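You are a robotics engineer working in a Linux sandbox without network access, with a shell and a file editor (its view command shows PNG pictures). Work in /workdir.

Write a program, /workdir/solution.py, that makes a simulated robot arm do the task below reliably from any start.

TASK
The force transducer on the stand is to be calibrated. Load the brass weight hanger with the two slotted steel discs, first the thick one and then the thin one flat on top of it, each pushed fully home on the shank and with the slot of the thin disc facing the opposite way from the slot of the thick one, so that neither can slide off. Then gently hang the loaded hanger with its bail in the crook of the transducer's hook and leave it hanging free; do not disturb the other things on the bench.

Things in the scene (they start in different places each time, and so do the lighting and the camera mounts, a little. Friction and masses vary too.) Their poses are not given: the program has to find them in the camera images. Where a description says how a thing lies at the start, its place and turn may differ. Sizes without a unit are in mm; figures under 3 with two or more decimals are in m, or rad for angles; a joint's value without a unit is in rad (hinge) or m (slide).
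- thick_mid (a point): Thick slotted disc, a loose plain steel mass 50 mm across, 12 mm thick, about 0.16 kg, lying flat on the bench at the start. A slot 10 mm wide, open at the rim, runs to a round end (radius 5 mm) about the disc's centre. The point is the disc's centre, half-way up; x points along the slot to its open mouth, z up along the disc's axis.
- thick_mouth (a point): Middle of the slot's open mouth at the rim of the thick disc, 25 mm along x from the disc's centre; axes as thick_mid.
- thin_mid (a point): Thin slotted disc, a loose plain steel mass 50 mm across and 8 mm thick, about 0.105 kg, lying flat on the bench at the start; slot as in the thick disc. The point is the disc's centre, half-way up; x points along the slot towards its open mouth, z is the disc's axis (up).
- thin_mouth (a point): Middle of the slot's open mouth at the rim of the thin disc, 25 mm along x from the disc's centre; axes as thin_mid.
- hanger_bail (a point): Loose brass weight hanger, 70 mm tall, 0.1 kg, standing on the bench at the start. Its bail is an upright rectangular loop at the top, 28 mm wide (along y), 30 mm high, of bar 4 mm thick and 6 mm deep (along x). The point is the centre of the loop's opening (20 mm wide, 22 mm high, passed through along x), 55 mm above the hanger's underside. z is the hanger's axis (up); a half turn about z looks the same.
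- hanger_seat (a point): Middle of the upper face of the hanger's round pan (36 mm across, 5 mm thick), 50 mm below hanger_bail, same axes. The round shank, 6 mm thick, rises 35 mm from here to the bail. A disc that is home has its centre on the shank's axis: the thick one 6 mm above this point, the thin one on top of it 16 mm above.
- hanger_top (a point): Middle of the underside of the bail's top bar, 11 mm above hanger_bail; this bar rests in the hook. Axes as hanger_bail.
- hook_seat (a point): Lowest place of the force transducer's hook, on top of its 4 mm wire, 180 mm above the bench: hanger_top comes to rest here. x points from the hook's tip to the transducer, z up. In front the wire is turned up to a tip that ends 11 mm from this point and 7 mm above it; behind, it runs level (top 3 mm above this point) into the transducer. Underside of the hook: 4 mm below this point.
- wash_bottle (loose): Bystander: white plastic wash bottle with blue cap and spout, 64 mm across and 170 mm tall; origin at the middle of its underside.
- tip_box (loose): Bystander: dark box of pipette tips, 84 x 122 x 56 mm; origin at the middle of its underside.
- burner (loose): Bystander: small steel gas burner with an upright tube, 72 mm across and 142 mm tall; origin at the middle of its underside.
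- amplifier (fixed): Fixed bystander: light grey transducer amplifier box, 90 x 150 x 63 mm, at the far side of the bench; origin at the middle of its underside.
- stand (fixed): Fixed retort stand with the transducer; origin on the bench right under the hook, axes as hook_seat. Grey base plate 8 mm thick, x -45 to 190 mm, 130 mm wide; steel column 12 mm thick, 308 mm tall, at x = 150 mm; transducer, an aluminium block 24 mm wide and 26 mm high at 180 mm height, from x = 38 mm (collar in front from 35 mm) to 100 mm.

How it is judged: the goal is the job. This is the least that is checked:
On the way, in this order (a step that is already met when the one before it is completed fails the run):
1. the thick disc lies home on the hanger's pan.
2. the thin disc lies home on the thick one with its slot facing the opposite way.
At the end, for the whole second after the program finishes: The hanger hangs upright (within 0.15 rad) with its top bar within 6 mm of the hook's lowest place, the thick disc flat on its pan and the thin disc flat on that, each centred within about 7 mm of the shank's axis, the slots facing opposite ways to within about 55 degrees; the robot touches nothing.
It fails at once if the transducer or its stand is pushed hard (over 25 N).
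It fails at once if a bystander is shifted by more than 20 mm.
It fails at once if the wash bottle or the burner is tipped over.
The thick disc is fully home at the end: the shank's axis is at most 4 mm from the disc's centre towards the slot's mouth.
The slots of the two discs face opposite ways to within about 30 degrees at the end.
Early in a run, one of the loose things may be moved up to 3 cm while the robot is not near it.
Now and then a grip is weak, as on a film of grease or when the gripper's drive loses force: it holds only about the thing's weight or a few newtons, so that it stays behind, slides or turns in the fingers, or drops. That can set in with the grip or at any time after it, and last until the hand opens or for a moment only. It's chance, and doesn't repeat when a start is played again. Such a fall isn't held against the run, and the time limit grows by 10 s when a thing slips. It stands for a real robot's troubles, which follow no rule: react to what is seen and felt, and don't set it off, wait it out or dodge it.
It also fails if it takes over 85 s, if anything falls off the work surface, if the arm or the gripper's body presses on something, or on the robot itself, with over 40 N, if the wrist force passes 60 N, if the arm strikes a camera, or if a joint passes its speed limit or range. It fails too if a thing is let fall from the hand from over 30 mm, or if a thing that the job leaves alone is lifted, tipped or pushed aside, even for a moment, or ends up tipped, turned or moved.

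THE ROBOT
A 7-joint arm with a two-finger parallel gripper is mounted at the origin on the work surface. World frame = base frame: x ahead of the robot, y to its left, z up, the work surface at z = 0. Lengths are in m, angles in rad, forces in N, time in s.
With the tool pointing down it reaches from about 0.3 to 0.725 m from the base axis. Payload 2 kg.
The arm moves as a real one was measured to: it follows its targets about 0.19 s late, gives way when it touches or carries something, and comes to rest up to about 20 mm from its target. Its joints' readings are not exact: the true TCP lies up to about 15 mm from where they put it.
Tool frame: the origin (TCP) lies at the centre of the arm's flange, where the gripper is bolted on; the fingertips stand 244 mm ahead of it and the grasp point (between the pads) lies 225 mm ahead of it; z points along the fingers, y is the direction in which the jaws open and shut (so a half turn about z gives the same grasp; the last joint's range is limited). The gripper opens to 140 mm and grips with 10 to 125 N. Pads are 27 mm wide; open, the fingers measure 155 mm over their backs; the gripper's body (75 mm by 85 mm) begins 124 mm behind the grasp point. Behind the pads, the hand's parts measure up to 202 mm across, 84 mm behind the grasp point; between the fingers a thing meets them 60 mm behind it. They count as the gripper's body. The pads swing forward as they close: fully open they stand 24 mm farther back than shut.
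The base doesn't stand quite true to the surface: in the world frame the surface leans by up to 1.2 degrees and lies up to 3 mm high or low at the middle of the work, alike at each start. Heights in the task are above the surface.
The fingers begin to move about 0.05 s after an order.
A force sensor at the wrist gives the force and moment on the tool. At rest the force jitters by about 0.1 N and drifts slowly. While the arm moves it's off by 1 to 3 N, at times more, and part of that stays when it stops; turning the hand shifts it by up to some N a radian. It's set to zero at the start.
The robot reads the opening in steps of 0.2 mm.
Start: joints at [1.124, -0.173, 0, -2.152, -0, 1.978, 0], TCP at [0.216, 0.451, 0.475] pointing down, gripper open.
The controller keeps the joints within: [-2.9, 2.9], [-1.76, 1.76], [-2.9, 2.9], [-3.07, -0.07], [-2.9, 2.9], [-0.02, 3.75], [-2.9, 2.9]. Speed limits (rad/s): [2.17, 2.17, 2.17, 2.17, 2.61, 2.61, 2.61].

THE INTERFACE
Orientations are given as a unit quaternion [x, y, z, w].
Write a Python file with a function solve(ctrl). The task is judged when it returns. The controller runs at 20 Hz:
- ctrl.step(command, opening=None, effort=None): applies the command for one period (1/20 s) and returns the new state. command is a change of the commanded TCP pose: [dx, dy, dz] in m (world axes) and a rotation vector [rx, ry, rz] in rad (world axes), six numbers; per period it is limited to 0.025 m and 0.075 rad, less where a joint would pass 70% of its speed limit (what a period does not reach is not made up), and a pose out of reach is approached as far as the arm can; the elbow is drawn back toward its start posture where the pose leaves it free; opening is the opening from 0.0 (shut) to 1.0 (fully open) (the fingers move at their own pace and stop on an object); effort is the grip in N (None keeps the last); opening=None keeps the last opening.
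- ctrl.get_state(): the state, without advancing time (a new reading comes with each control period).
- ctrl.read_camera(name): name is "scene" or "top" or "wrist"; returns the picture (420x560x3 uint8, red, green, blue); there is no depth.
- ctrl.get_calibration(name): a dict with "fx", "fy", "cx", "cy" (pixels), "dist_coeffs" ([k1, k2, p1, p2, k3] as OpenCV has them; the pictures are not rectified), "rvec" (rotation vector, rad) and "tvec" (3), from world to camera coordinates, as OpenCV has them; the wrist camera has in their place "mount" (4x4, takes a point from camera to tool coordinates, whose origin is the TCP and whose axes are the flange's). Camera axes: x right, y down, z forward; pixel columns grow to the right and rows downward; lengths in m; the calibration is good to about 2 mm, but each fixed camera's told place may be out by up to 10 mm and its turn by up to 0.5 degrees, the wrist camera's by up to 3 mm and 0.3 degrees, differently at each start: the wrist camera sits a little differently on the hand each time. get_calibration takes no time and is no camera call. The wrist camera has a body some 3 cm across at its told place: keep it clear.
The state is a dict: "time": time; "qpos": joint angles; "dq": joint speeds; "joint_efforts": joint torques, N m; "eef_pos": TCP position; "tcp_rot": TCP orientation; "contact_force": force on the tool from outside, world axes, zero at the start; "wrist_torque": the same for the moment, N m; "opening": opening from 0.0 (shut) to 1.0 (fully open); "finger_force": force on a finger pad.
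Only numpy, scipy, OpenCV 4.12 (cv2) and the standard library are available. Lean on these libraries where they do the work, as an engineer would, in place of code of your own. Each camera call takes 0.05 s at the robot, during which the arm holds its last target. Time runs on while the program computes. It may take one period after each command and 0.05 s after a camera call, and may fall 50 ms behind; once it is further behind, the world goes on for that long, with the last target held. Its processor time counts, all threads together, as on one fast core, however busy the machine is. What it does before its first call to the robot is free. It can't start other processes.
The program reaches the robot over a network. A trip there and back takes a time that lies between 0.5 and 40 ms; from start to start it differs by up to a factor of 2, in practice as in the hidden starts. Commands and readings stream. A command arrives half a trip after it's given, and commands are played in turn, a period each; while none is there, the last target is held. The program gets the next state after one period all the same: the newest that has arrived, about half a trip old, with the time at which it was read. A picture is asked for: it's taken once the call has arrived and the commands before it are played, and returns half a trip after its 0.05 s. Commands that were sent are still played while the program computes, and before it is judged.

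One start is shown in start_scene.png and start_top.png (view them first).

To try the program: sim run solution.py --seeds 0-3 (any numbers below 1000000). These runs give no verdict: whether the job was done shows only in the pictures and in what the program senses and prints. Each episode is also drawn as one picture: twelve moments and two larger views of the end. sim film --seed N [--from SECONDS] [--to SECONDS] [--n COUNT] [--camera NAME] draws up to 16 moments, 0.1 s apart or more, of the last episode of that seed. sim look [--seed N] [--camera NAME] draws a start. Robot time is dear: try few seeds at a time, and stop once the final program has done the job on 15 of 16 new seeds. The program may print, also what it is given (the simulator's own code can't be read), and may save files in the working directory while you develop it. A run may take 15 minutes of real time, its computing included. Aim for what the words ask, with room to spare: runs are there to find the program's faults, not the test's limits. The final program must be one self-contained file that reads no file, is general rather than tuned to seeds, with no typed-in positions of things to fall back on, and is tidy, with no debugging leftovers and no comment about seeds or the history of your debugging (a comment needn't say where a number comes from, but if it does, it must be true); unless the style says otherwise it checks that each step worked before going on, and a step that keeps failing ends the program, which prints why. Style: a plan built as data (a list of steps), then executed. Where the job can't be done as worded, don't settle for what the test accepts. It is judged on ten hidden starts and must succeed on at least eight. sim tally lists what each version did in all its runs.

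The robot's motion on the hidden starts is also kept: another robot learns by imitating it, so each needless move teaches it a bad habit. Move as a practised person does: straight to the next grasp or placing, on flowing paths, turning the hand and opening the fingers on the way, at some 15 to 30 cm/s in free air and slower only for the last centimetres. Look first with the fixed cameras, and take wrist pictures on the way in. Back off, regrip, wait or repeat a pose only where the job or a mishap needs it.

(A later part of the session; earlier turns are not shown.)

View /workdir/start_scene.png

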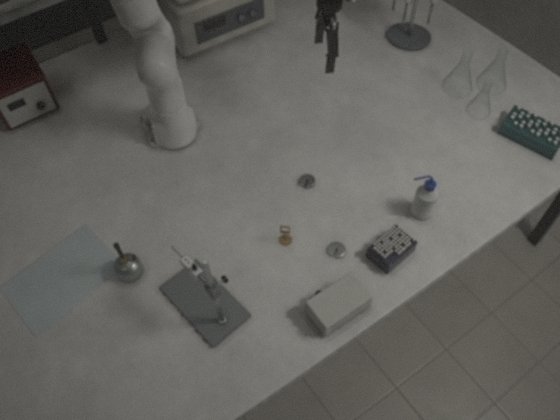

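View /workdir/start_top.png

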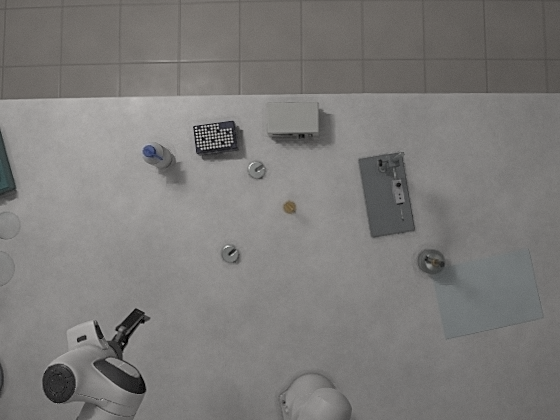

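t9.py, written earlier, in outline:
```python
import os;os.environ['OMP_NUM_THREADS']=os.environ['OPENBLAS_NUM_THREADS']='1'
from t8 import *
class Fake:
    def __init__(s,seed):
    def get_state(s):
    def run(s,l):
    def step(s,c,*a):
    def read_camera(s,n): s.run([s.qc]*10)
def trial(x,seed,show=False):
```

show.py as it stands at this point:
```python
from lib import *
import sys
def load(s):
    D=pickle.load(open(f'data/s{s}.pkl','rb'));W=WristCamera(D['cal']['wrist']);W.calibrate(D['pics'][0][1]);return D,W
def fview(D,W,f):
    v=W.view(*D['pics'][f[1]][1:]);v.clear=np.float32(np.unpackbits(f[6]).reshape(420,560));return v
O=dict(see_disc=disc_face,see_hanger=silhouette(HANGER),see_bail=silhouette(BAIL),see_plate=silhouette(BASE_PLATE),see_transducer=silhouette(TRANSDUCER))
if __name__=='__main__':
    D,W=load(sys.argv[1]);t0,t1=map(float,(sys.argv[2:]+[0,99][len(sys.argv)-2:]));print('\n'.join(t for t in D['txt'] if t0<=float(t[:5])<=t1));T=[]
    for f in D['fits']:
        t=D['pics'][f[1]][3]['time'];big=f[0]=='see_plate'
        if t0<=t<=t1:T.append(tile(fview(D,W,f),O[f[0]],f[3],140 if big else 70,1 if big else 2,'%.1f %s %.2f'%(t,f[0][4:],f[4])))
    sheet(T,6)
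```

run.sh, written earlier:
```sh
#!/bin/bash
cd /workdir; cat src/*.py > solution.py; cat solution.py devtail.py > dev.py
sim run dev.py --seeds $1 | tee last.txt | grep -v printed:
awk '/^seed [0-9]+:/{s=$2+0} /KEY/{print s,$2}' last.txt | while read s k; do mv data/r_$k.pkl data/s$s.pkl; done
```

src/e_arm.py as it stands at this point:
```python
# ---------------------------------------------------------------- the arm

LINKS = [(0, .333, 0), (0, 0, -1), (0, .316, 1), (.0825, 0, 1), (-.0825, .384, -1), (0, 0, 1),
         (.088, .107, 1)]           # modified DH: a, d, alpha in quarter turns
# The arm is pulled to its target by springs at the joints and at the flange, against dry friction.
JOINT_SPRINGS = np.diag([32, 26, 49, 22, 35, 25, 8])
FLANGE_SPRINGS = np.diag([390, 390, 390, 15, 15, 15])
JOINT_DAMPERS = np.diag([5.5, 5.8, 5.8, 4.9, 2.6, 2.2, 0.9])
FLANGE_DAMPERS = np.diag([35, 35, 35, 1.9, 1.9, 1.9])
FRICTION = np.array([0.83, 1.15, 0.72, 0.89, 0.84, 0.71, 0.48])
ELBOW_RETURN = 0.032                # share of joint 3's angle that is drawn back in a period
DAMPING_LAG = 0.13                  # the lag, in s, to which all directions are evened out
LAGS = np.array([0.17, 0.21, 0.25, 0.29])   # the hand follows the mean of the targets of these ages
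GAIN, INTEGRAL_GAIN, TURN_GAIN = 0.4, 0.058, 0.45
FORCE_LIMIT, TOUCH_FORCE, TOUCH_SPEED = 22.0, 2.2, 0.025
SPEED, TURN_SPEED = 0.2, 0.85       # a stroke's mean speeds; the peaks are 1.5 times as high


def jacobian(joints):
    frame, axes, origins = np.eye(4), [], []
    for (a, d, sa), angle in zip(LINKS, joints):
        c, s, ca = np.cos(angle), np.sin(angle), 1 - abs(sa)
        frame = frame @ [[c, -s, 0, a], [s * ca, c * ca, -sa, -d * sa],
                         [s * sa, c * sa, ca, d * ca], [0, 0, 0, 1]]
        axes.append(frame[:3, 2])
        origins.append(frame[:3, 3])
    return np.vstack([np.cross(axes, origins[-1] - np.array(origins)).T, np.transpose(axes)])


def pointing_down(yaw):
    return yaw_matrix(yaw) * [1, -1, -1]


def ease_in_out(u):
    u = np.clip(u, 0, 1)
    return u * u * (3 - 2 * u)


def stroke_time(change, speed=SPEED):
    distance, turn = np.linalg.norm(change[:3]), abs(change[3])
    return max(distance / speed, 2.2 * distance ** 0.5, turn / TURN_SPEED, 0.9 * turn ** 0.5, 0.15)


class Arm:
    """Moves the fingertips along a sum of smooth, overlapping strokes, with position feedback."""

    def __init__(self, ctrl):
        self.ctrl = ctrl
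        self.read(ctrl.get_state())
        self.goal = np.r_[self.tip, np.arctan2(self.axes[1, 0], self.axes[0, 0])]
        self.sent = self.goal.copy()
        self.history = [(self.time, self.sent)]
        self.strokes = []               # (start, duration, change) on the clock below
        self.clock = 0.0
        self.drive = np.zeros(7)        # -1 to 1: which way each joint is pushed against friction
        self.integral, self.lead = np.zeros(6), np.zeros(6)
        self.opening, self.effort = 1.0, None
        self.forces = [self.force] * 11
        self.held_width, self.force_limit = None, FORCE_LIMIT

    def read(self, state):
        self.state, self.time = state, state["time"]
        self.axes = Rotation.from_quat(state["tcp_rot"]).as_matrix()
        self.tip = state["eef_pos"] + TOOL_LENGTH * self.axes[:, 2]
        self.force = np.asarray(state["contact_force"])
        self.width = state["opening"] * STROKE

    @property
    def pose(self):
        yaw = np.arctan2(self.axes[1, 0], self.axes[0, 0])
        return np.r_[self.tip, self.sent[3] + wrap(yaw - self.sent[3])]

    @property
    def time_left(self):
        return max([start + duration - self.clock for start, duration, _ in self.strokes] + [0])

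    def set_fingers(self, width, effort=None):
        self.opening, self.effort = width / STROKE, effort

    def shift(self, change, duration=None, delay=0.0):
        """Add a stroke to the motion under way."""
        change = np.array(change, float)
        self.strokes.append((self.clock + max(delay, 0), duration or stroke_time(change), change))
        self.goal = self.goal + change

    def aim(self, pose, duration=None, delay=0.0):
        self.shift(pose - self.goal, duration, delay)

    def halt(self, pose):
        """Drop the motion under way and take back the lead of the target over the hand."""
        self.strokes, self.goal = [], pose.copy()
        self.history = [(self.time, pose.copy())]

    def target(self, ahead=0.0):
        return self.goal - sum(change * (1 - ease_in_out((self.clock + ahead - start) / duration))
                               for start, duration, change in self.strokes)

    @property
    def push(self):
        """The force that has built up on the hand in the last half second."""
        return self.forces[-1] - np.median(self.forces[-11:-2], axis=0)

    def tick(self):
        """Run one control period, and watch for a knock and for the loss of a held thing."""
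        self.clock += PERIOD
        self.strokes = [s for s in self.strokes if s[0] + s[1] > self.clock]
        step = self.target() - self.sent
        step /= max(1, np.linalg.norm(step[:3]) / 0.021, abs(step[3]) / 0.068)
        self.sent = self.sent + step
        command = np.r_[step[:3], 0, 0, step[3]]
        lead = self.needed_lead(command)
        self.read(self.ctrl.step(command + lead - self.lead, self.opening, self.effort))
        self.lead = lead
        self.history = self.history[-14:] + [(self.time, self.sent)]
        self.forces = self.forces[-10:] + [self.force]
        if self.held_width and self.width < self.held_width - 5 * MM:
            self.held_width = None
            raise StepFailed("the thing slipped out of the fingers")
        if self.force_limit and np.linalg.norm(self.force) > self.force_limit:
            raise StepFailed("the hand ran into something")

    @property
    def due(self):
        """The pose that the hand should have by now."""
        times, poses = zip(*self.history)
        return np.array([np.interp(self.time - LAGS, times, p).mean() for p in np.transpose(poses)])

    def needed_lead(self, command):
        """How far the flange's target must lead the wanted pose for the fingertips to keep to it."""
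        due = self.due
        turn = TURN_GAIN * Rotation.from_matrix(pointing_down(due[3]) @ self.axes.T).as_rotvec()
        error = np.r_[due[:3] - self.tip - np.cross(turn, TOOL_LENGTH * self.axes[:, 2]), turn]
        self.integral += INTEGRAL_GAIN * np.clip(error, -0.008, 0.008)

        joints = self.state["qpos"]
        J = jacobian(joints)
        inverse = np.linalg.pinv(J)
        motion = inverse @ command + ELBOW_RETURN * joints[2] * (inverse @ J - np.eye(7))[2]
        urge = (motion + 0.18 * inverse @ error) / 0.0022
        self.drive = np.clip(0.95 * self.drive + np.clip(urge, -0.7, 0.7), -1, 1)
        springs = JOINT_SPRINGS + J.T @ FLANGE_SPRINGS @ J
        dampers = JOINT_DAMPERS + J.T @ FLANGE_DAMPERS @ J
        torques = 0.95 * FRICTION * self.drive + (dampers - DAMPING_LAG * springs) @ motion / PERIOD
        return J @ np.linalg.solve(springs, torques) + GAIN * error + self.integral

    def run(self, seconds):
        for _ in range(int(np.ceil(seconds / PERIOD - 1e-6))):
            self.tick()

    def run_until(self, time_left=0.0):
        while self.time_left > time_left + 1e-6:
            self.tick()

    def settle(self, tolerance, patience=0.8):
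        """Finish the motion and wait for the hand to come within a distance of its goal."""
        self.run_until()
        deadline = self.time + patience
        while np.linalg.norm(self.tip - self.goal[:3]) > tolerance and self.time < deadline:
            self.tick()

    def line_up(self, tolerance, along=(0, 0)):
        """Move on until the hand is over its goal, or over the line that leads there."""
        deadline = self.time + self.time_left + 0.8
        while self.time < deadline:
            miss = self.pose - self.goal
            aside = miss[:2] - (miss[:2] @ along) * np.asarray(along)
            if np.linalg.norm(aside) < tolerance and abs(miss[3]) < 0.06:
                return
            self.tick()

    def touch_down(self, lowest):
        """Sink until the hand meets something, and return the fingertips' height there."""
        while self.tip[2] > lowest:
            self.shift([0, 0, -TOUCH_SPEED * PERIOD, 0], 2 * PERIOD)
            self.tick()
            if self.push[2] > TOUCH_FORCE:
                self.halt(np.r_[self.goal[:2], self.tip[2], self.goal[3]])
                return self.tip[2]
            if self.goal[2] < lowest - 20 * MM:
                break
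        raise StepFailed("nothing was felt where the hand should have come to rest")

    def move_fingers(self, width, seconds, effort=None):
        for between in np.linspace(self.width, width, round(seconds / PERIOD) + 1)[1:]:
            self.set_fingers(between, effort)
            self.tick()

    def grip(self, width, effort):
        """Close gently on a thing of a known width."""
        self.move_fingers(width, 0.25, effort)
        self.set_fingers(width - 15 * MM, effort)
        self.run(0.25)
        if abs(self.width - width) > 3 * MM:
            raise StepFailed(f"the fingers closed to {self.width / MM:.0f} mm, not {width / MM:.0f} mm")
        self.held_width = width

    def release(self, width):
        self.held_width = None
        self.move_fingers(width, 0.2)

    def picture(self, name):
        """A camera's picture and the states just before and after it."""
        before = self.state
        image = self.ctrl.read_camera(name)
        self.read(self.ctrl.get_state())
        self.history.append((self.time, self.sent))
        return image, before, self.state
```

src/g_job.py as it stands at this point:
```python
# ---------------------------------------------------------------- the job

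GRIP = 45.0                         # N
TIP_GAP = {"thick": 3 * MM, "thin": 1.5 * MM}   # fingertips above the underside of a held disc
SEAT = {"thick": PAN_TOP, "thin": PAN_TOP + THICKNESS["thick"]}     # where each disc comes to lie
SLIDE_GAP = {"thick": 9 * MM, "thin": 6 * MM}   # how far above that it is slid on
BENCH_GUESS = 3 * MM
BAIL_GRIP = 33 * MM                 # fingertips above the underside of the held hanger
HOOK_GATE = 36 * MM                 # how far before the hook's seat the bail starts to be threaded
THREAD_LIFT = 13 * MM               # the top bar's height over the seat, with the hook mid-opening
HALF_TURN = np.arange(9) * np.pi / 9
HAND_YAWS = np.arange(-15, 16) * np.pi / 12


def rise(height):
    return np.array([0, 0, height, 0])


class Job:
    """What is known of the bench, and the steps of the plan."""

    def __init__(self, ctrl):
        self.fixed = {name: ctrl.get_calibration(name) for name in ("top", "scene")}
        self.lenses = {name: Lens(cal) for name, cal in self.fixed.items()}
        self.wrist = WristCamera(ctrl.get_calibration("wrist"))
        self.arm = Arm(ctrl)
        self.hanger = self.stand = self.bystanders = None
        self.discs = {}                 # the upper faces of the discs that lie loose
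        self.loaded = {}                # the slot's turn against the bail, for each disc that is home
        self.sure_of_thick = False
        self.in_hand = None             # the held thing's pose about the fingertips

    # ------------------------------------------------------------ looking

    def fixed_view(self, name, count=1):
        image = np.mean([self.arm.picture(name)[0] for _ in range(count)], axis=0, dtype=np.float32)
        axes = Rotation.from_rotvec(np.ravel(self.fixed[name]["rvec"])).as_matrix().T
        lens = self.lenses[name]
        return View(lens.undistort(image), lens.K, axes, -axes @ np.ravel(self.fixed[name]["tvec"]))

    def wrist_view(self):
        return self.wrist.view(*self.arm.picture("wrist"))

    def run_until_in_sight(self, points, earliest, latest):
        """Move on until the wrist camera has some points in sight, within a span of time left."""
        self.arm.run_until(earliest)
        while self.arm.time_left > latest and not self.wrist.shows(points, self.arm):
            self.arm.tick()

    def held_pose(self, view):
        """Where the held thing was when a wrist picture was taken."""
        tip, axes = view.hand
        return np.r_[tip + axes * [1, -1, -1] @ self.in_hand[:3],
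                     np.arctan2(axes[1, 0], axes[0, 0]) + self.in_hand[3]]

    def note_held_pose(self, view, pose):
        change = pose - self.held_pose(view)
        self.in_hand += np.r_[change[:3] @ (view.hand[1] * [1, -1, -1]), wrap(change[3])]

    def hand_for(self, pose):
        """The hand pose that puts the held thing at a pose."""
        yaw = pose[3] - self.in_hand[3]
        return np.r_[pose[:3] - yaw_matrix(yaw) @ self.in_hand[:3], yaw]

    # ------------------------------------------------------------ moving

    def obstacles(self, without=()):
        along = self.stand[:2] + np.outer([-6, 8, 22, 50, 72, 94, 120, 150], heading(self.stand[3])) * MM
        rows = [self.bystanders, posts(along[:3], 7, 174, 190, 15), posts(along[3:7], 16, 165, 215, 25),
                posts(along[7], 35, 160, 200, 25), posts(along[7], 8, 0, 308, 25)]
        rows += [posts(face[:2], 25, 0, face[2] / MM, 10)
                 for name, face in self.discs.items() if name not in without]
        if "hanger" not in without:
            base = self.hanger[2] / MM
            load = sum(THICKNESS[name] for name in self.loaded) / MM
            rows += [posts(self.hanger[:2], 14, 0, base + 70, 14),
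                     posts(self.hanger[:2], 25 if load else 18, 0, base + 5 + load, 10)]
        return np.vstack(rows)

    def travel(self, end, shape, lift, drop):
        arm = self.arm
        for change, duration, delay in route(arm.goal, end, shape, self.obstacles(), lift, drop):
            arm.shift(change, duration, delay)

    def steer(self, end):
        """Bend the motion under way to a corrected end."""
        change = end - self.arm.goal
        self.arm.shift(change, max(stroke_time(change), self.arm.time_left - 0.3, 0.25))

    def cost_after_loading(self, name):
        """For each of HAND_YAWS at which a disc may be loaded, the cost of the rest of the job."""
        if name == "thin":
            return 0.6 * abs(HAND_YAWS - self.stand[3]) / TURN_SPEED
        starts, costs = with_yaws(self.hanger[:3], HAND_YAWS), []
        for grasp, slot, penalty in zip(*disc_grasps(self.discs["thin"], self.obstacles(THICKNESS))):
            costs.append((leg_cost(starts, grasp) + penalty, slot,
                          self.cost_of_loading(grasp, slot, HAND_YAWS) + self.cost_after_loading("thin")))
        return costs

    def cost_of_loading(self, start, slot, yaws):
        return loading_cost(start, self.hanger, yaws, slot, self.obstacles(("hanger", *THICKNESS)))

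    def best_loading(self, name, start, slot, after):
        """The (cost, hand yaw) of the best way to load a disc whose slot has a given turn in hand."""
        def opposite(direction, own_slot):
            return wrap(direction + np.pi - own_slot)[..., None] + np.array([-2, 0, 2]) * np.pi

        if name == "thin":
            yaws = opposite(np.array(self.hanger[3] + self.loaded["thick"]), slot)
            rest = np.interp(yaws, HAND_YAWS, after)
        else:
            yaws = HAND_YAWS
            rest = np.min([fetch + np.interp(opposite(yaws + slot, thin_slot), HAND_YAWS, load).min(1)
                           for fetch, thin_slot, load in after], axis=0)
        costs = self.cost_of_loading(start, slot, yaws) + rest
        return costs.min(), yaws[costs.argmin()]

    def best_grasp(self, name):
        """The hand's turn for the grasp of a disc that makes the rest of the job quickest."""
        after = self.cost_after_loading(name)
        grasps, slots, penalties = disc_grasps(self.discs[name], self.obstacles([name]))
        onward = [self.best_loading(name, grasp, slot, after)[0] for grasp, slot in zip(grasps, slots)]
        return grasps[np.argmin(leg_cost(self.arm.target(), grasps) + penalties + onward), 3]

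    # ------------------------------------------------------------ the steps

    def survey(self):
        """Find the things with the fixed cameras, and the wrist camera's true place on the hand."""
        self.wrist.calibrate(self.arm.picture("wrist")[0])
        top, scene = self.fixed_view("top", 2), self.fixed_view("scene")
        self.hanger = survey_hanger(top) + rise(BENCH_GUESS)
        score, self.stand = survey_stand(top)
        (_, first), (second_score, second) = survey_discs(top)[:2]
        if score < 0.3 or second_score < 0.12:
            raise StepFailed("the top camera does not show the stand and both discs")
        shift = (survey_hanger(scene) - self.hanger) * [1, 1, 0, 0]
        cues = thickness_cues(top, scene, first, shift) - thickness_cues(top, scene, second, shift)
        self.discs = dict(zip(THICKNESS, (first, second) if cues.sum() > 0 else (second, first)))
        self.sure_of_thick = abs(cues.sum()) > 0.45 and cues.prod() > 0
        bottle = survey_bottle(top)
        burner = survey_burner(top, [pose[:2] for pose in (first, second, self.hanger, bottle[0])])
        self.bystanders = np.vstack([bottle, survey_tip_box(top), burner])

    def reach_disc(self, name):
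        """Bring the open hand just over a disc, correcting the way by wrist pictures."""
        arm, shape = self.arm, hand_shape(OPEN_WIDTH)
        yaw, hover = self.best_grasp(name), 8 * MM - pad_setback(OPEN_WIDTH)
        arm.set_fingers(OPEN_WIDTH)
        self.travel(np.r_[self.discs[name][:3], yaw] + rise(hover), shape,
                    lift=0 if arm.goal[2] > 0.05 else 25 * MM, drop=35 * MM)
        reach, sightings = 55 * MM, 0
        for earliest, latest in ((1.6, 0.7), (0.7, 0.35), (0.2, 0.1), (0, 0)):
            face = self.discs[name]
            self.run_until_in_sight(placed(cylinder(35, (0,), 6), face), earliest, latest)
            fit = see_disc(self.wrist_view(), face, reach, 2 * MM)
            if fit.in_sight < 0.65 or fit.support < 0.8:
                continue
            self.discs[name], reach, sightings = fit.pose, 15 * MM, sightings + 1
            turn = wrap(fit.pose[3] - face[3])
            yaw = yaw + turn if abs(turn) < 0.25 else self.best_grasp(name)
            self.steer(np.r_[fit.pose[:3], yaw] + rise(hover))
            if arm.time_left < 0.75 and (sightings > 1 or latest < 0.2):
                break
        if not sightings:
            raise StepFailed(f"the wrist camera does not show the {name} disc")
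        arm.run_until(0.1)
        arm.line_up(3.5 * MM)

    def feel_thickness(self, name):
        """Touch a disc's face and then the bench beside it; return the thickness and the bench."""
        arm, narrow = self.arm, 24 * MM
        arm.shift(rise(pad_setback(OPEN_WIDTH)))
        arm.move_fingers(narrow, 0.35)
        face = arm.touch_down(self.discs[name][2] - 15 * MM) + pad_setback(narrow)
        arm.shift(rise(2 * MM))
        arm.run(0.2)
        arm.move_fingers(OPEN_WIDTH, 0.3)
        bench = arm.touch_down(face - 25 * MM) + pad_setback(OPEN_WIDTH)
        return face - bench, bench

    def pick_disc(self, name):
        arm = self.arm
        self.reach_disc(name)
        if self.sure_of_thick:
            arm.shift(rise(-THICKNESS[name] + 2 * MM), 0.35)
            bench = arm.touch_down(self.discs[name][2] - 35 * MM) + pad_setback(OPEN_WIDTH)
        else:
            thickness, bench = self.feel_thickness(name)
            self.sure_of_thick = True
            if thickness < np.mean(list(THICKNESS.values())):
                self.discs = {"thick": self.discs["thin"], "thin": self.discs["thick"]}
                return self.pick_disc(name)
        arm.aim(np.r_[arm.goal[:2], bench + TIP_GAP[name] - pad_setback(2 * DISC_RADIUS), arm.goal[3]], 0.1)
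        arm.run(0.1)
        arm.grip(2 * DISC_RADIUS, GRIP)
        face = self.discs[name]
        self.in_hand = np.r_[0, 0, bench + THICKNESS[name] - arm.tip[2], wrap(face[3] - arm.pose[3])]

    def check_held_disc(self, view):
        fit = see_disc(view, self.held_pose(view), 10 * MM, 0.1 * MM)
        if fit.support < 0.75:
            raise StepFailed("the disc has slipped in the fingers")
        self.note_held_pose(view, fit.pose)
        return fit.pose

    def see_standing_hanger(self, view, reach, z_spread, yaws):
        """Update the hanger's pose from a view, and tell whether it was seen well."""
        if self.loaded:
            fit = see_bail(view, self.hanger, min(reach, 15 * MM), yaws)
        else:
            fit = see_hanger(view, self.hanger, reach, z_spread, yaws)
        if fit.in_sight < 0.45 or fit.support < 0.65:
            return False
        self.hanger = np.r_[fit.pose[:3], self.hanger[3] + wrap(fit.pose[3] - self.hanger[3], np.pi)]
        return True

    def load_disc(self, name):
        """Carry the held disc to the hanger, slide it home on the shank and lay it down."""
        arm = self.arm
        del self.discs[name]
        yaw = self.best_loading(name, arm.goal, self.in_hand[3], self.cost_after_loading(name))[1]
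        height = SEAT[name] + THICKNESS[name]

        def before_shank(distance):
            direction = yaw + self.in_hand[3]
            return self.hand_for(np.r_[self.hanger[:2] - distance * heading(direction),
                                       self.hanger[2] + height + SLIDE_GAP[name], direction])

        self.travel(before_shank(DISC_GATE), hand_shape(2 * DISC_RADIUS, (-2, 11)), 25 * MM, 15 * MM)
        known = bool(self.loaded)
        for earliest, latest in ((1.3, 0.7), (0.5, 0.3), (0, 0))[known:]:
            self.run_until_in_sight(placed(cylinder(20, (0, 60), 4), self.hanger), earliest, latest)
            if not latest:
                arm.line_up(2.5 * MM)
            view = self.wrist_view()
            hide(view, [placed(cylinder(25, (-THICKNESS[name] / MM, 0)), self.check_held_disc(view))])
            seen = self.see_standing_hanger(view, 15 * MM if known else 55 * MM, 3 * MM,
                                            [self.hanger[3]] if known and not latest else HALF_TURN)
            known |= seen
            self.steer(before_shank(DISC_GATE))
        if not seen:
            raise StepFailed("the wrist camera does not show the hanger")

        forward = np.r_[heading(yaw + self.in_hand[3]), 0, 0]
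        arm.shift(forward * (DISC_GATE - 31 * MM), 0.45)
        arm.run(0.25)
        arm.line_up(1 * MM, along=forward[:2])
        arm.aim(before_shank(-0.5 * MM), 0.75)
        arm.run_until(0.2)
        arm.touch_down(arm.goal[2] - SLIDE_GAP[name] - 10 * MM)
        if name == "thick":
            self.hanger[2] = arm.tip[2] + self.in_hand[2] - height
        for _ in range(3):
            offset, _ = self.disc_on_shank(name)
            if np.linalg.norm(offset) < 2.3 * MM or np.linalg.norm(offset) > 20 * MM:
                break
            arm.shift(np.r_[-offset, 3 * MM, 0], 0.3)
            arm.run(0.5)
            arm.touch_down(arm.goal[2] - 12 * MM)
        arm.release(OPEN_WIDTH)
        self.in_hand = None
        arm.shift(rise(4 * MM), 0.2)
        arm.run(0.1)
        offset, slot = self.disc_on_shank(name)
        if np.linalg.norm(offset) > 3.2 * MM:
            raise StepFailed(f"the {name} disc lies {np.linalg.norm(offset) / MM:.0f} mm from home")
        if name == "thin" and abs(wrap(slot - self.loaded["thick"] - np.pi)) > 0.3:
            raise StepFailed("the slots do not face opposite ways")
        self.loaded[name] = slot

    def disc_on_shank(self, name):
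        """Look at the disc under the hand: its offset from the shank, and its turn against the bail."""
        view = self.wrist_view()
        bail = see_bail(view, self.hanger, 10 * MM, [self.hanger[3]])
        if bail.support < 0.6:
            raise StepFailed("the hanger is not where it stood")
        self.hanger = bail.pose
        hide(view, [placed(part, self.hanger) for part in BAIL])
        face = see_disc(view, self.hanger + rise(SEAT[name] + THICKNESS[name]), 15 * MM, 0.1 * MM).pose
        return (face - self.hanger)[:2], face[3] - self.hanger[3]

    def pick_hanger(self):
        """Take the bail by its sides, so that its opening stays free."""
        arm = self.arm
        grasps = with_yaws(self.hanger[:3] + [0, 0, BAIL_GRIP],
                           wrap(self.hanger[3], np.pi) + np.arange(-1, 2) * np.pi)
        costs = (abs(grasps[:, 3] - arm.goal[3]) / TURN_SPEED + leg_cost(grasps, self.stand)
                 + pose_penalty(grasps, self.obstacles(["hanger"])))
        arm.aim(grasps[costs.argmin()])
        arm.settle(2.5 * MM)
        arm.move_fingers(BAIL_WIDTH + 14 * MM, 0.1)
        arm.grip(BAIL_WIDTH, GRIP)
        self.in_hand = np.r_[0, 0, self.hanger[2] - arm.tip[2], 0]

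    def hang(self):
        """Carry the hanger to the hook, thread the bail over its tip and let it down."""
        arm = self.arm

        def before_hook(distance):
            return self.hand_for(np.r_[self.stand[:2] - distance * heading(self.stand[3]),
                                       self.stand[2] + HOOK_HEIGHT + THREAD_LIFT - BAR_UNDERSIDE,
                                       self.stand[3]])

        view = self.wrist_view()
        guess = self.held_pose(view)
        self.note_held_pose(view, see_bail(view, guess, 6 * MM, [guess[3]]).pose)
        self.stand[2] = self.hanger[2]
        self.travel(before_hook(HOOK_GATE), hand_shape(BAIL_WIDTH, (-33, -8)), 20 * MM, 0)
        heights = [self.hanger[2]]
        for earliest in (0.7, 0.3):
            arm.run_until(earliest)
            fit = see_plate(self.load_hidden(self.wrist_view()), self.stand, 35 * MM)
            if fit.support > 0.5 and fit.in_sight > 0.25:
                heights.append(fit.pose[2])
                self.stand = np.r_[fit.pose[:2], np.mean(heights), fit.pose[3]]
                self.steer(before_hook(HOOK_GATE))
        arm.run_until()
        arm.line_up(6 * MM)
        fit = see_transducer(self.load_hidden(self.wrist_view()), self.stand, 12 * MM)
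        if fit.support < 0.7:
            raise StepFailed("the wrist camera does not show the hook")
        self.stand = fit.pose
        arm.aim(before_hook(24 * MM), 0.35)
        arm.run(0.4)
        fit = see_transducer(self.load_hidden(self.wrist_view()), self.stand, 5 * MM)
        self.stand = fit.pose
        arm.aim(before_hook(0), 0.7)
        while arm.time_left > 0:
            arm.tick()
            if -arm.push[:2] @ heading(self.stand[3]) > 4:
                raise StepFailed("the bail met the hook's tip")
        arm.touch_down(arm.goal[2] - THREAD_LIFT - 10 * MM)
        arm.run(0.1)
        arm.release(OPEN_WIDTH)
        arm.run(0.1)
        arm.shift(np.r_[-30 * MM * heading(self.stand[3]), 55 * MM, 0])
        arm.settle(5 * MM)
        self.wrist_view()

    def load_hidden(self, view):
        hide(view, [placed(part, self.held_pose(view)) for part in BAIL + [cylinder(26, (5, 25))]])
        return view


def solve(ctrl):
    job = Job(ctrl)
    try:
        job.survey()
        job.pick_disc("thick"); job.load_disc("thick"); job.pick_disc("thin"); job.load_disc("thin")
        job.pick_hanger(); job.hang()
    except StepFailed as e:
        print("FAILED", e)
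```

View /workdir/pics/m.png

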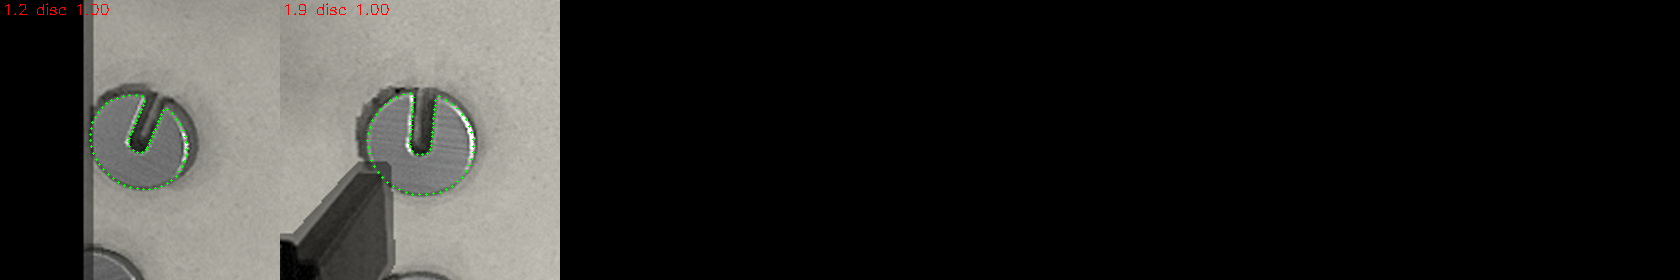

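```bash
cd /workdir; cat > lg.py <<'E'
import pickle,sys,numpy as np
np.set_printoptions(precision=1,suppress=True,linewidth=200)
D=pickle.load(open(f'data/s{sys.argv[1]}.pkl','rb'))
for t,sent,pose,due,s in D['log'][::int((sys.argv+[1])[4])]:
    if float(sys.argv[2])<=t<=float(sys.argv[3]): print('%.2f'%t,pose*1e3,'e',(pose-due)*1e3,'sz %.1f'%(sent[2]*1e3),'F',s['contact_force'],'w %.1f %.1f'%(s['opening']*140,s['finger_force']))
E
python3 lg.py 0 1.7 4
```

```text
1.70 [371.4 360.3 217.7 743.1] e [-5.6  3.7  3.7  6.4] sz 162.6 F [0.2 0.5 1.7] w 65.9 0.0
1.75 [385.1 352.  209.5 713.3] e [-5.1  2.9  4.1  7.6] sz 148.4 F [0.2 0.8 0.6] w 65.9 0.0
1.80 [399.4 342.9 199.5 683. ] e [-3.6  1.2  4.5  7.1] sz 133.7 F [0.3 0.1 0.8] w 65.9 0.0
1.93 [433.7 321.3 165.3 606.3] e [-0.6 -2.8  4.   2.6] sz 118.8 F [ 2.6 -0.8  1. ] w 65.9 0.0
1.98 [444.  315.2 150.5 584. ] e [-0.4 -3.2  3.3  3.4] sz 104.2 F [ 2.9 -1.4 -0.4] w 65.9 0.0
2.03 [452.  309.3 136.3 567.4] e [-1.  -4.3  2.6  6.5] sz 90.0 F [ 4.1 -1.3 -1.6] w 65.9 0.0
2.08 [457.3 304.6 123.9 555.2] e [-1.1 -5.9 -0.4  6.8] sz 76.6 F [ 1.8 -2.  -1.4] w 65.9 0.0
2.13 [462.  302.4 113.3 544. ] e [-0.  -6.  -3.8  3.8] sz 63.9 F [ 1.4 -1.  -0.4] w 65.9 0.0
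2.18 [466.4 301.8 103.4 534.5] e [ 1.8 -5.1 -6.7  0.3] sz 52.0 F [ 1.1 -0.7  0.1] w 65.9 0.0
2.23 [470.3 301.7  93.3 526.4] e [ 2.3 -3.  -5.4  0.4] sz 41.3 F [ 1.6 -0.3  0.5] w 65.9 0.0
2.28 [473.4 301.8  82.8 520.8] e [ 2.2 -1.  -2.1  2. ] sz 32.2 F [2.5 0.1 0.6] w 65.9 0.0
2.33 [475.1 301.8  71.9 517.5] e [2.7 0.1 0.1 2.2] sz 25.0 F [ 2.3 -0.  -0.1] w 65.9 0.0
2.38 [475.7 301.8  60.8 515.9] e [3.  0.4 1.4 1.4] sz 20.0 F [ 1.3 -0.9 -0.6] w 65.9 0.0
2.43 [475.6 301.9  49.9 515.1] e [3.  0.6 1.7 0.4] sz 16.2 F [ 1.7 -0.4 -0.6] w 65.9 0.0
2.48 [475.  301.9  39.5 514.7] e [ 2.6  0.6  1.2 -0.1] sz 13.1 F [ 1.2 -0.8 -1. ] w 65.9 0.0
2.53 [474.3 301.7  29.8 514.6] e [ 1.8  0.4 -0.2 -0.3] sz 9.9 F [-0.  -0.7 -0.5] w 65.9 0.0
2.58 [473.5 301.3  21.4 514.6] e [ 1.   0.  -2.3 -0.3] sz 6.6 F [ 1.3 -0.5 -1. ] w 65.9 0.0
2.63 [472.9 300.9  14.4 514.5] e [ 0.4 -0.4 -4.4 -0.3] sz 3.4 F [ 1.2 -0.7 -1.2] w 65.9 0.0
2.68 [472.6 300.6   9.1 514.5] e [ 0.1 -0.8 -6.  -0.4] sz 0.7 F [ 0.9 -0.8 -1.4] w 65.9 0.0
2.73 [472.6 300.4   5.2 514.4] e [ 0.2 -0.9 -6.6 -0.5] sz -1.1 F [ 1.3 -0.6 -1.5] w 65.9 0.0
2.78 [473.2 300.9   4.6 514.2] e [ 0.8 -0.4 -4.  -0.7] sz -2.4 F [ 1.8 -0.6  1.1] w 66.1 0.0
2.83 [474.4 301.7   4.7 513.8] e [ 1.9  0.4 -0.7 -1. ] sz -3.6 F [ 1.5 -0.5  0.5] w 65.9 0.0
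2.88 [474.7 301.8   4.  513.3] e [ 2.2  0.5  0.  -1.5] sz -4.9 F [-2.2 -3.5 17.3] w 66.1 10.2
2.93 [475.1 302.    4.1 512.8] e [ 2.7  0.7  0.  -2.1] sz 6.5 F [-0.9 -2.  11. ] w 66.1 6.6
2.98 [475.1 302.    4.  512.5] e [ 2.6  0.6  0.  -2.4] sz 9.0 F [-0.9 -2.   7.8] w 66.1 3.4
3.03 [475.1 301.9   4.1 512.2] e [ 2.6  0.6  0.1 -2.7] sz 9.0 F [ 0.4 -0.8  4.2] w 66.1 2.2
3.08 [475.3 301.7   4.4 513.4] e [ 2.8  0.4  0.  -1.5] sz 9.0 F [ 2.6 -7.2  6. ] w 64.3 3.5
3.13 [475.7 301.    5.2 513.3] e [ 3.3 -0.3 -0.3 -1.6] sz 9.0 F [ 1.4 -1.  -0.6] w 61.1 0.0
3.18 [475.6 301.    5.9 513.2] e [ 3.2 -0.3 -1.3 -1.7] sz 9.0 F [ 1.4 -1.  -0.5] w 57.7 0.0
3.23 [475.3 301.3   6.5 513.4] e [ 2.9 -0.  -2.  -1.4] sz 9.0 F [ 1.  -0.4 -0.6] w 54.5 0.0
3.28 [474.9 301.6   7.1 513.8] e [ 2.4  0.3 -1.9 -1. ] sz 9.0 F [ 1.2 -0.8  0. ] w 51.3 0.0
3.33 [474.5 302.    7.6 514.2] e [ 2.   0.7 -1.4 -0.7] sz 9.0 F [ 0.3 -3.   9. ] w 48.3 26.7
3.38 [474.6 302.4   8.8 514.3] e [ 2.2  1.1 -0.2 -0.6] sz 9.0 F [ 1.9 -0.4 -1.1] w 47.0 46.5
3.43 [474.1 302.6   9.  514.4] e [ 1.6  1.3 -0.  -0.5] sz 9.0 F [ 0.9 -0.7 -1.4] w 47.0 46.5
```

```bash
cd /workdir; python3 - <<'E'
p='/workdir/src/e_arm.py';s=open(p).read()
s=s.replace("if abs(self.width - width) > 3 * MM:","if not -6 * MM < self.width - width < 2 * MM:").replace("        self.held_width = width\n","        self.held_width = self.width\n")
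s=s.replace("        return J @ np.linalg.solve(springs, torques) + GAIN * error + self.integral","        inertia = INERTIA_LEAD * (command - self.last_command) / PERIOD ** 2\n        self.last_command = command\n        return J @ np.linalg.solve(springs, torques) + inertia + GAIN * error + self.integral")
s=s.replace("self.integral, self.lead = np.zeros(6), np.zeros(6)","self.integral, self.lead, self.last_command = np.zeros((3, 6))")
s=s.replace("DAMPING_LAG =","INERTIA_LEAD = np.array([1, 1, 1, 0, 0, 0]) * 0.008     # lead per acceleration, s^2\nDAMPING_LAG =",1)
open(p,'w').write(s)
p='/workdir/src/g_job.py';s=open(p).read()
s=s.replace("face, reach, 2 * MM)","face, reach, 4 * MM if sightings else 8 * MM)").replace("arm.shift(rise(-THICKNESS[name] + 2 * MM), 0.35)","arm.shift(rise(-THICKNESS[name] / 2), 0.4)")
s=s.replace("        self.sure_of_thick = abs","        self.discs = {name: np.r_[face[:2], BENCH_GUESS + THICKNESS[name], face[3]] for name, face in self.discs.items()}\n        self.sure_of_thick = abs")
s=s.replace("GRIP = 45.0","GRIP = 35.0").replace("55 * MM, 3 * MM,","55 * MM, 4 * MM,")
open(p,'w').write(s)
E
cat > t15.py <<'E'
import t9
from t9 import *
t9.G={}
for k in (0,.004,.008,.012):
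  for lag in (.21,.23):
    t9.INERTIA_LEAD=np.array([1,1,1,0,0,0])*k
    x=[0,0,0,0,0,lag,.04,0,0,0];c=np.mean([trial(x,s) for s in range(8)])
    f=Fake(1);f.cs=[];a=t9.Arm(f);a.aim(np.array([.47,.3,.23,.5]),1.4);a.shift([0,0,-.21,0],1.1,.7);e=[]
    for i in range(50): a.tick();e.append((a.pose-a.due)[:3]*1e3)
    print(k,lag,'%.2f'%c,abs(np.array(e)).max(0),np.array(e)[32::2,2].round(1))
E
python3 t15.py; ./run.sh 0; python3 show.py 0
```

View /workdir/pics/m.png

```text
0 0.21 1.25 [7.8 3.6 7.8] [-2.3 -4.6 -6.4 -7.8 -7.2 -5.  -2.2 -0.3  0.1]
0 0.23 1.19 [4.5 4.  5.9] [-3.8 -5.1 -5.8 -5.8 -4.6 -2.7 -0.4  1.1  1.2]
0.004 0.21 1.31 [6.8 3.2 6.2] [ 0.7 -1.8 -3.9 -5.6 -6.2 -5.4 -3.4 -1.5 -0.7]
0.004 0.23 1.16 [4.2 3.5 4.1] [-0.9 -2.3 -3.2 -3.7 -3.7 -3.2 -1.8 -0.4  0.3]
0.008 0.21 1.46 [7.8 3.4 5.7] [ 3.6  1.2 -1.3 -3.4 -5.2 -5.7 -4.5 -2.8 -1.5]
0.008 0.23 1.25 [5.6 3.3 4.2] [ 2.   0.7 -0.6 -1.4 -2.4 -3.2 -2.7 -1.7 -0.8]
0.012 0.21 1.74 [8.8 3.9 7.4] [ 6.6  4.2  1.4 -1.1 -3.9 -5.6 -5.3 -4.  -2.5]
0.012 0.23 1.49 [8.  4.5 7.1] [ 4.9  3.7  2.1  1.  -1.4 -3.3 -3.4 -2.6 -1.6]
seed 0: ran (12.36 s, 0.26 s of it while the program computed)
  peaks (forces smoothed over 0.04 s; joint_speed as a share of its limit): {'wrist_N': 11.21, 'joint_speed': 0.27}
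    KEY 0.04373
     7.45 ON SHANK [-0.3 -0.6] -95.0 deg
     7.83 ON SHANK [ 0.8 -0.3] -95.6 deg
    11.03 PRINT FAILED the hand ran into something
seed 0 drawn, picture: /workdir/pics/film_8_0.png
1 run
 0.30 survey True {'thick': array([ 464. ,  305.4,   15. , 3665.2]), 'thin': array([ 539.2,  355.2,   11. , 1361.4])} [516.  85.   3.   0.] [ 598.4 -206.1    0.   104.7]
 0.30 == pick_disc thick
 0.30 travel [464.  305.4  19.1 523.6] 1.77
 1.34    see_disc [ 472.   301.4   20.1 3656.4] 0.99 1.00
 2.17    see_disc [ 470.4  300.6   20.5 3656.3] 1.00 1.00
 3.38 touch [472.6 300.5   4.1 512. ] [-2.6 -1.8  9. ]
 3.98 grip [474.6 304.6  13.5 515.7] 47.2 37.2
 3.98 == load_disc thick
 3.98 travel [555.9 108.   22.5 523.6] 1.25
 4.60    see_disc [ 476.8  271.6   30.6 3639.3] 0.93 0.79
 4.60    in hand [  -4.9   -0.4    6.4 3123.2]
 4.60    see_hanger [563.6 104.1   3.    0. ] 0.00 0.00
 5.08    see_disc [ 519.2  178.6   43.8 3656.4] 0.93 0.79
 5.08    in hand [  -4.8   -0.2    6.4 3134.5]
 5.08    see_hanger [ 519.8   81.2    5.1 2165.3] 0.95 1.00
 5.67    see_disc [ 558.3  103.7   30.8 3656.1] 0.96 0.79
 5.67    in hand [  -4.9   -0.1    6.4 3134.7]
 5.67    see_hanger [ 520.1   79.5    7.4 -949.5] 0.94 0.74
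 7.37 touch [524.1  81.4  16.7 523.5] [ 0.  -0.4  2.4]
 7.45    see_bail [ 520.5   79.6    6.1 -968.8] 0.75 1.00
 7.45    see_disc [ 520.2   79.    23.1 3656.3] 0.98 0.62
 7.45 ON SHANK [-0.3 -0.6] -95.0 deg
 7.83    see_bail [ 520.4   79.8    6.1 -974.7] 0.75 1.00
 7.83    see_disc [ 521.2   79.5   23.1 3639.1] 0.97 0.81
 7.83 ON SHANK [ 0.8 -0.3] -95.6 deg
 7.83 == pick_disc thin
 7.83 travel [ 539.2  355.2   15.1 1064.7] 1.93
 9.16    see_disc [560.8 336.4  11.8 488.7] 1.00 0.06
 9.59    see_disc [ 547.8  348.7   15.3 1317.8] 0.98 0.88
 9.82    see_disc [ 547.3  350.2   15.8 1326.6] 1.00 1.00
11.03 PRINT FAILED the hand ran into something
```

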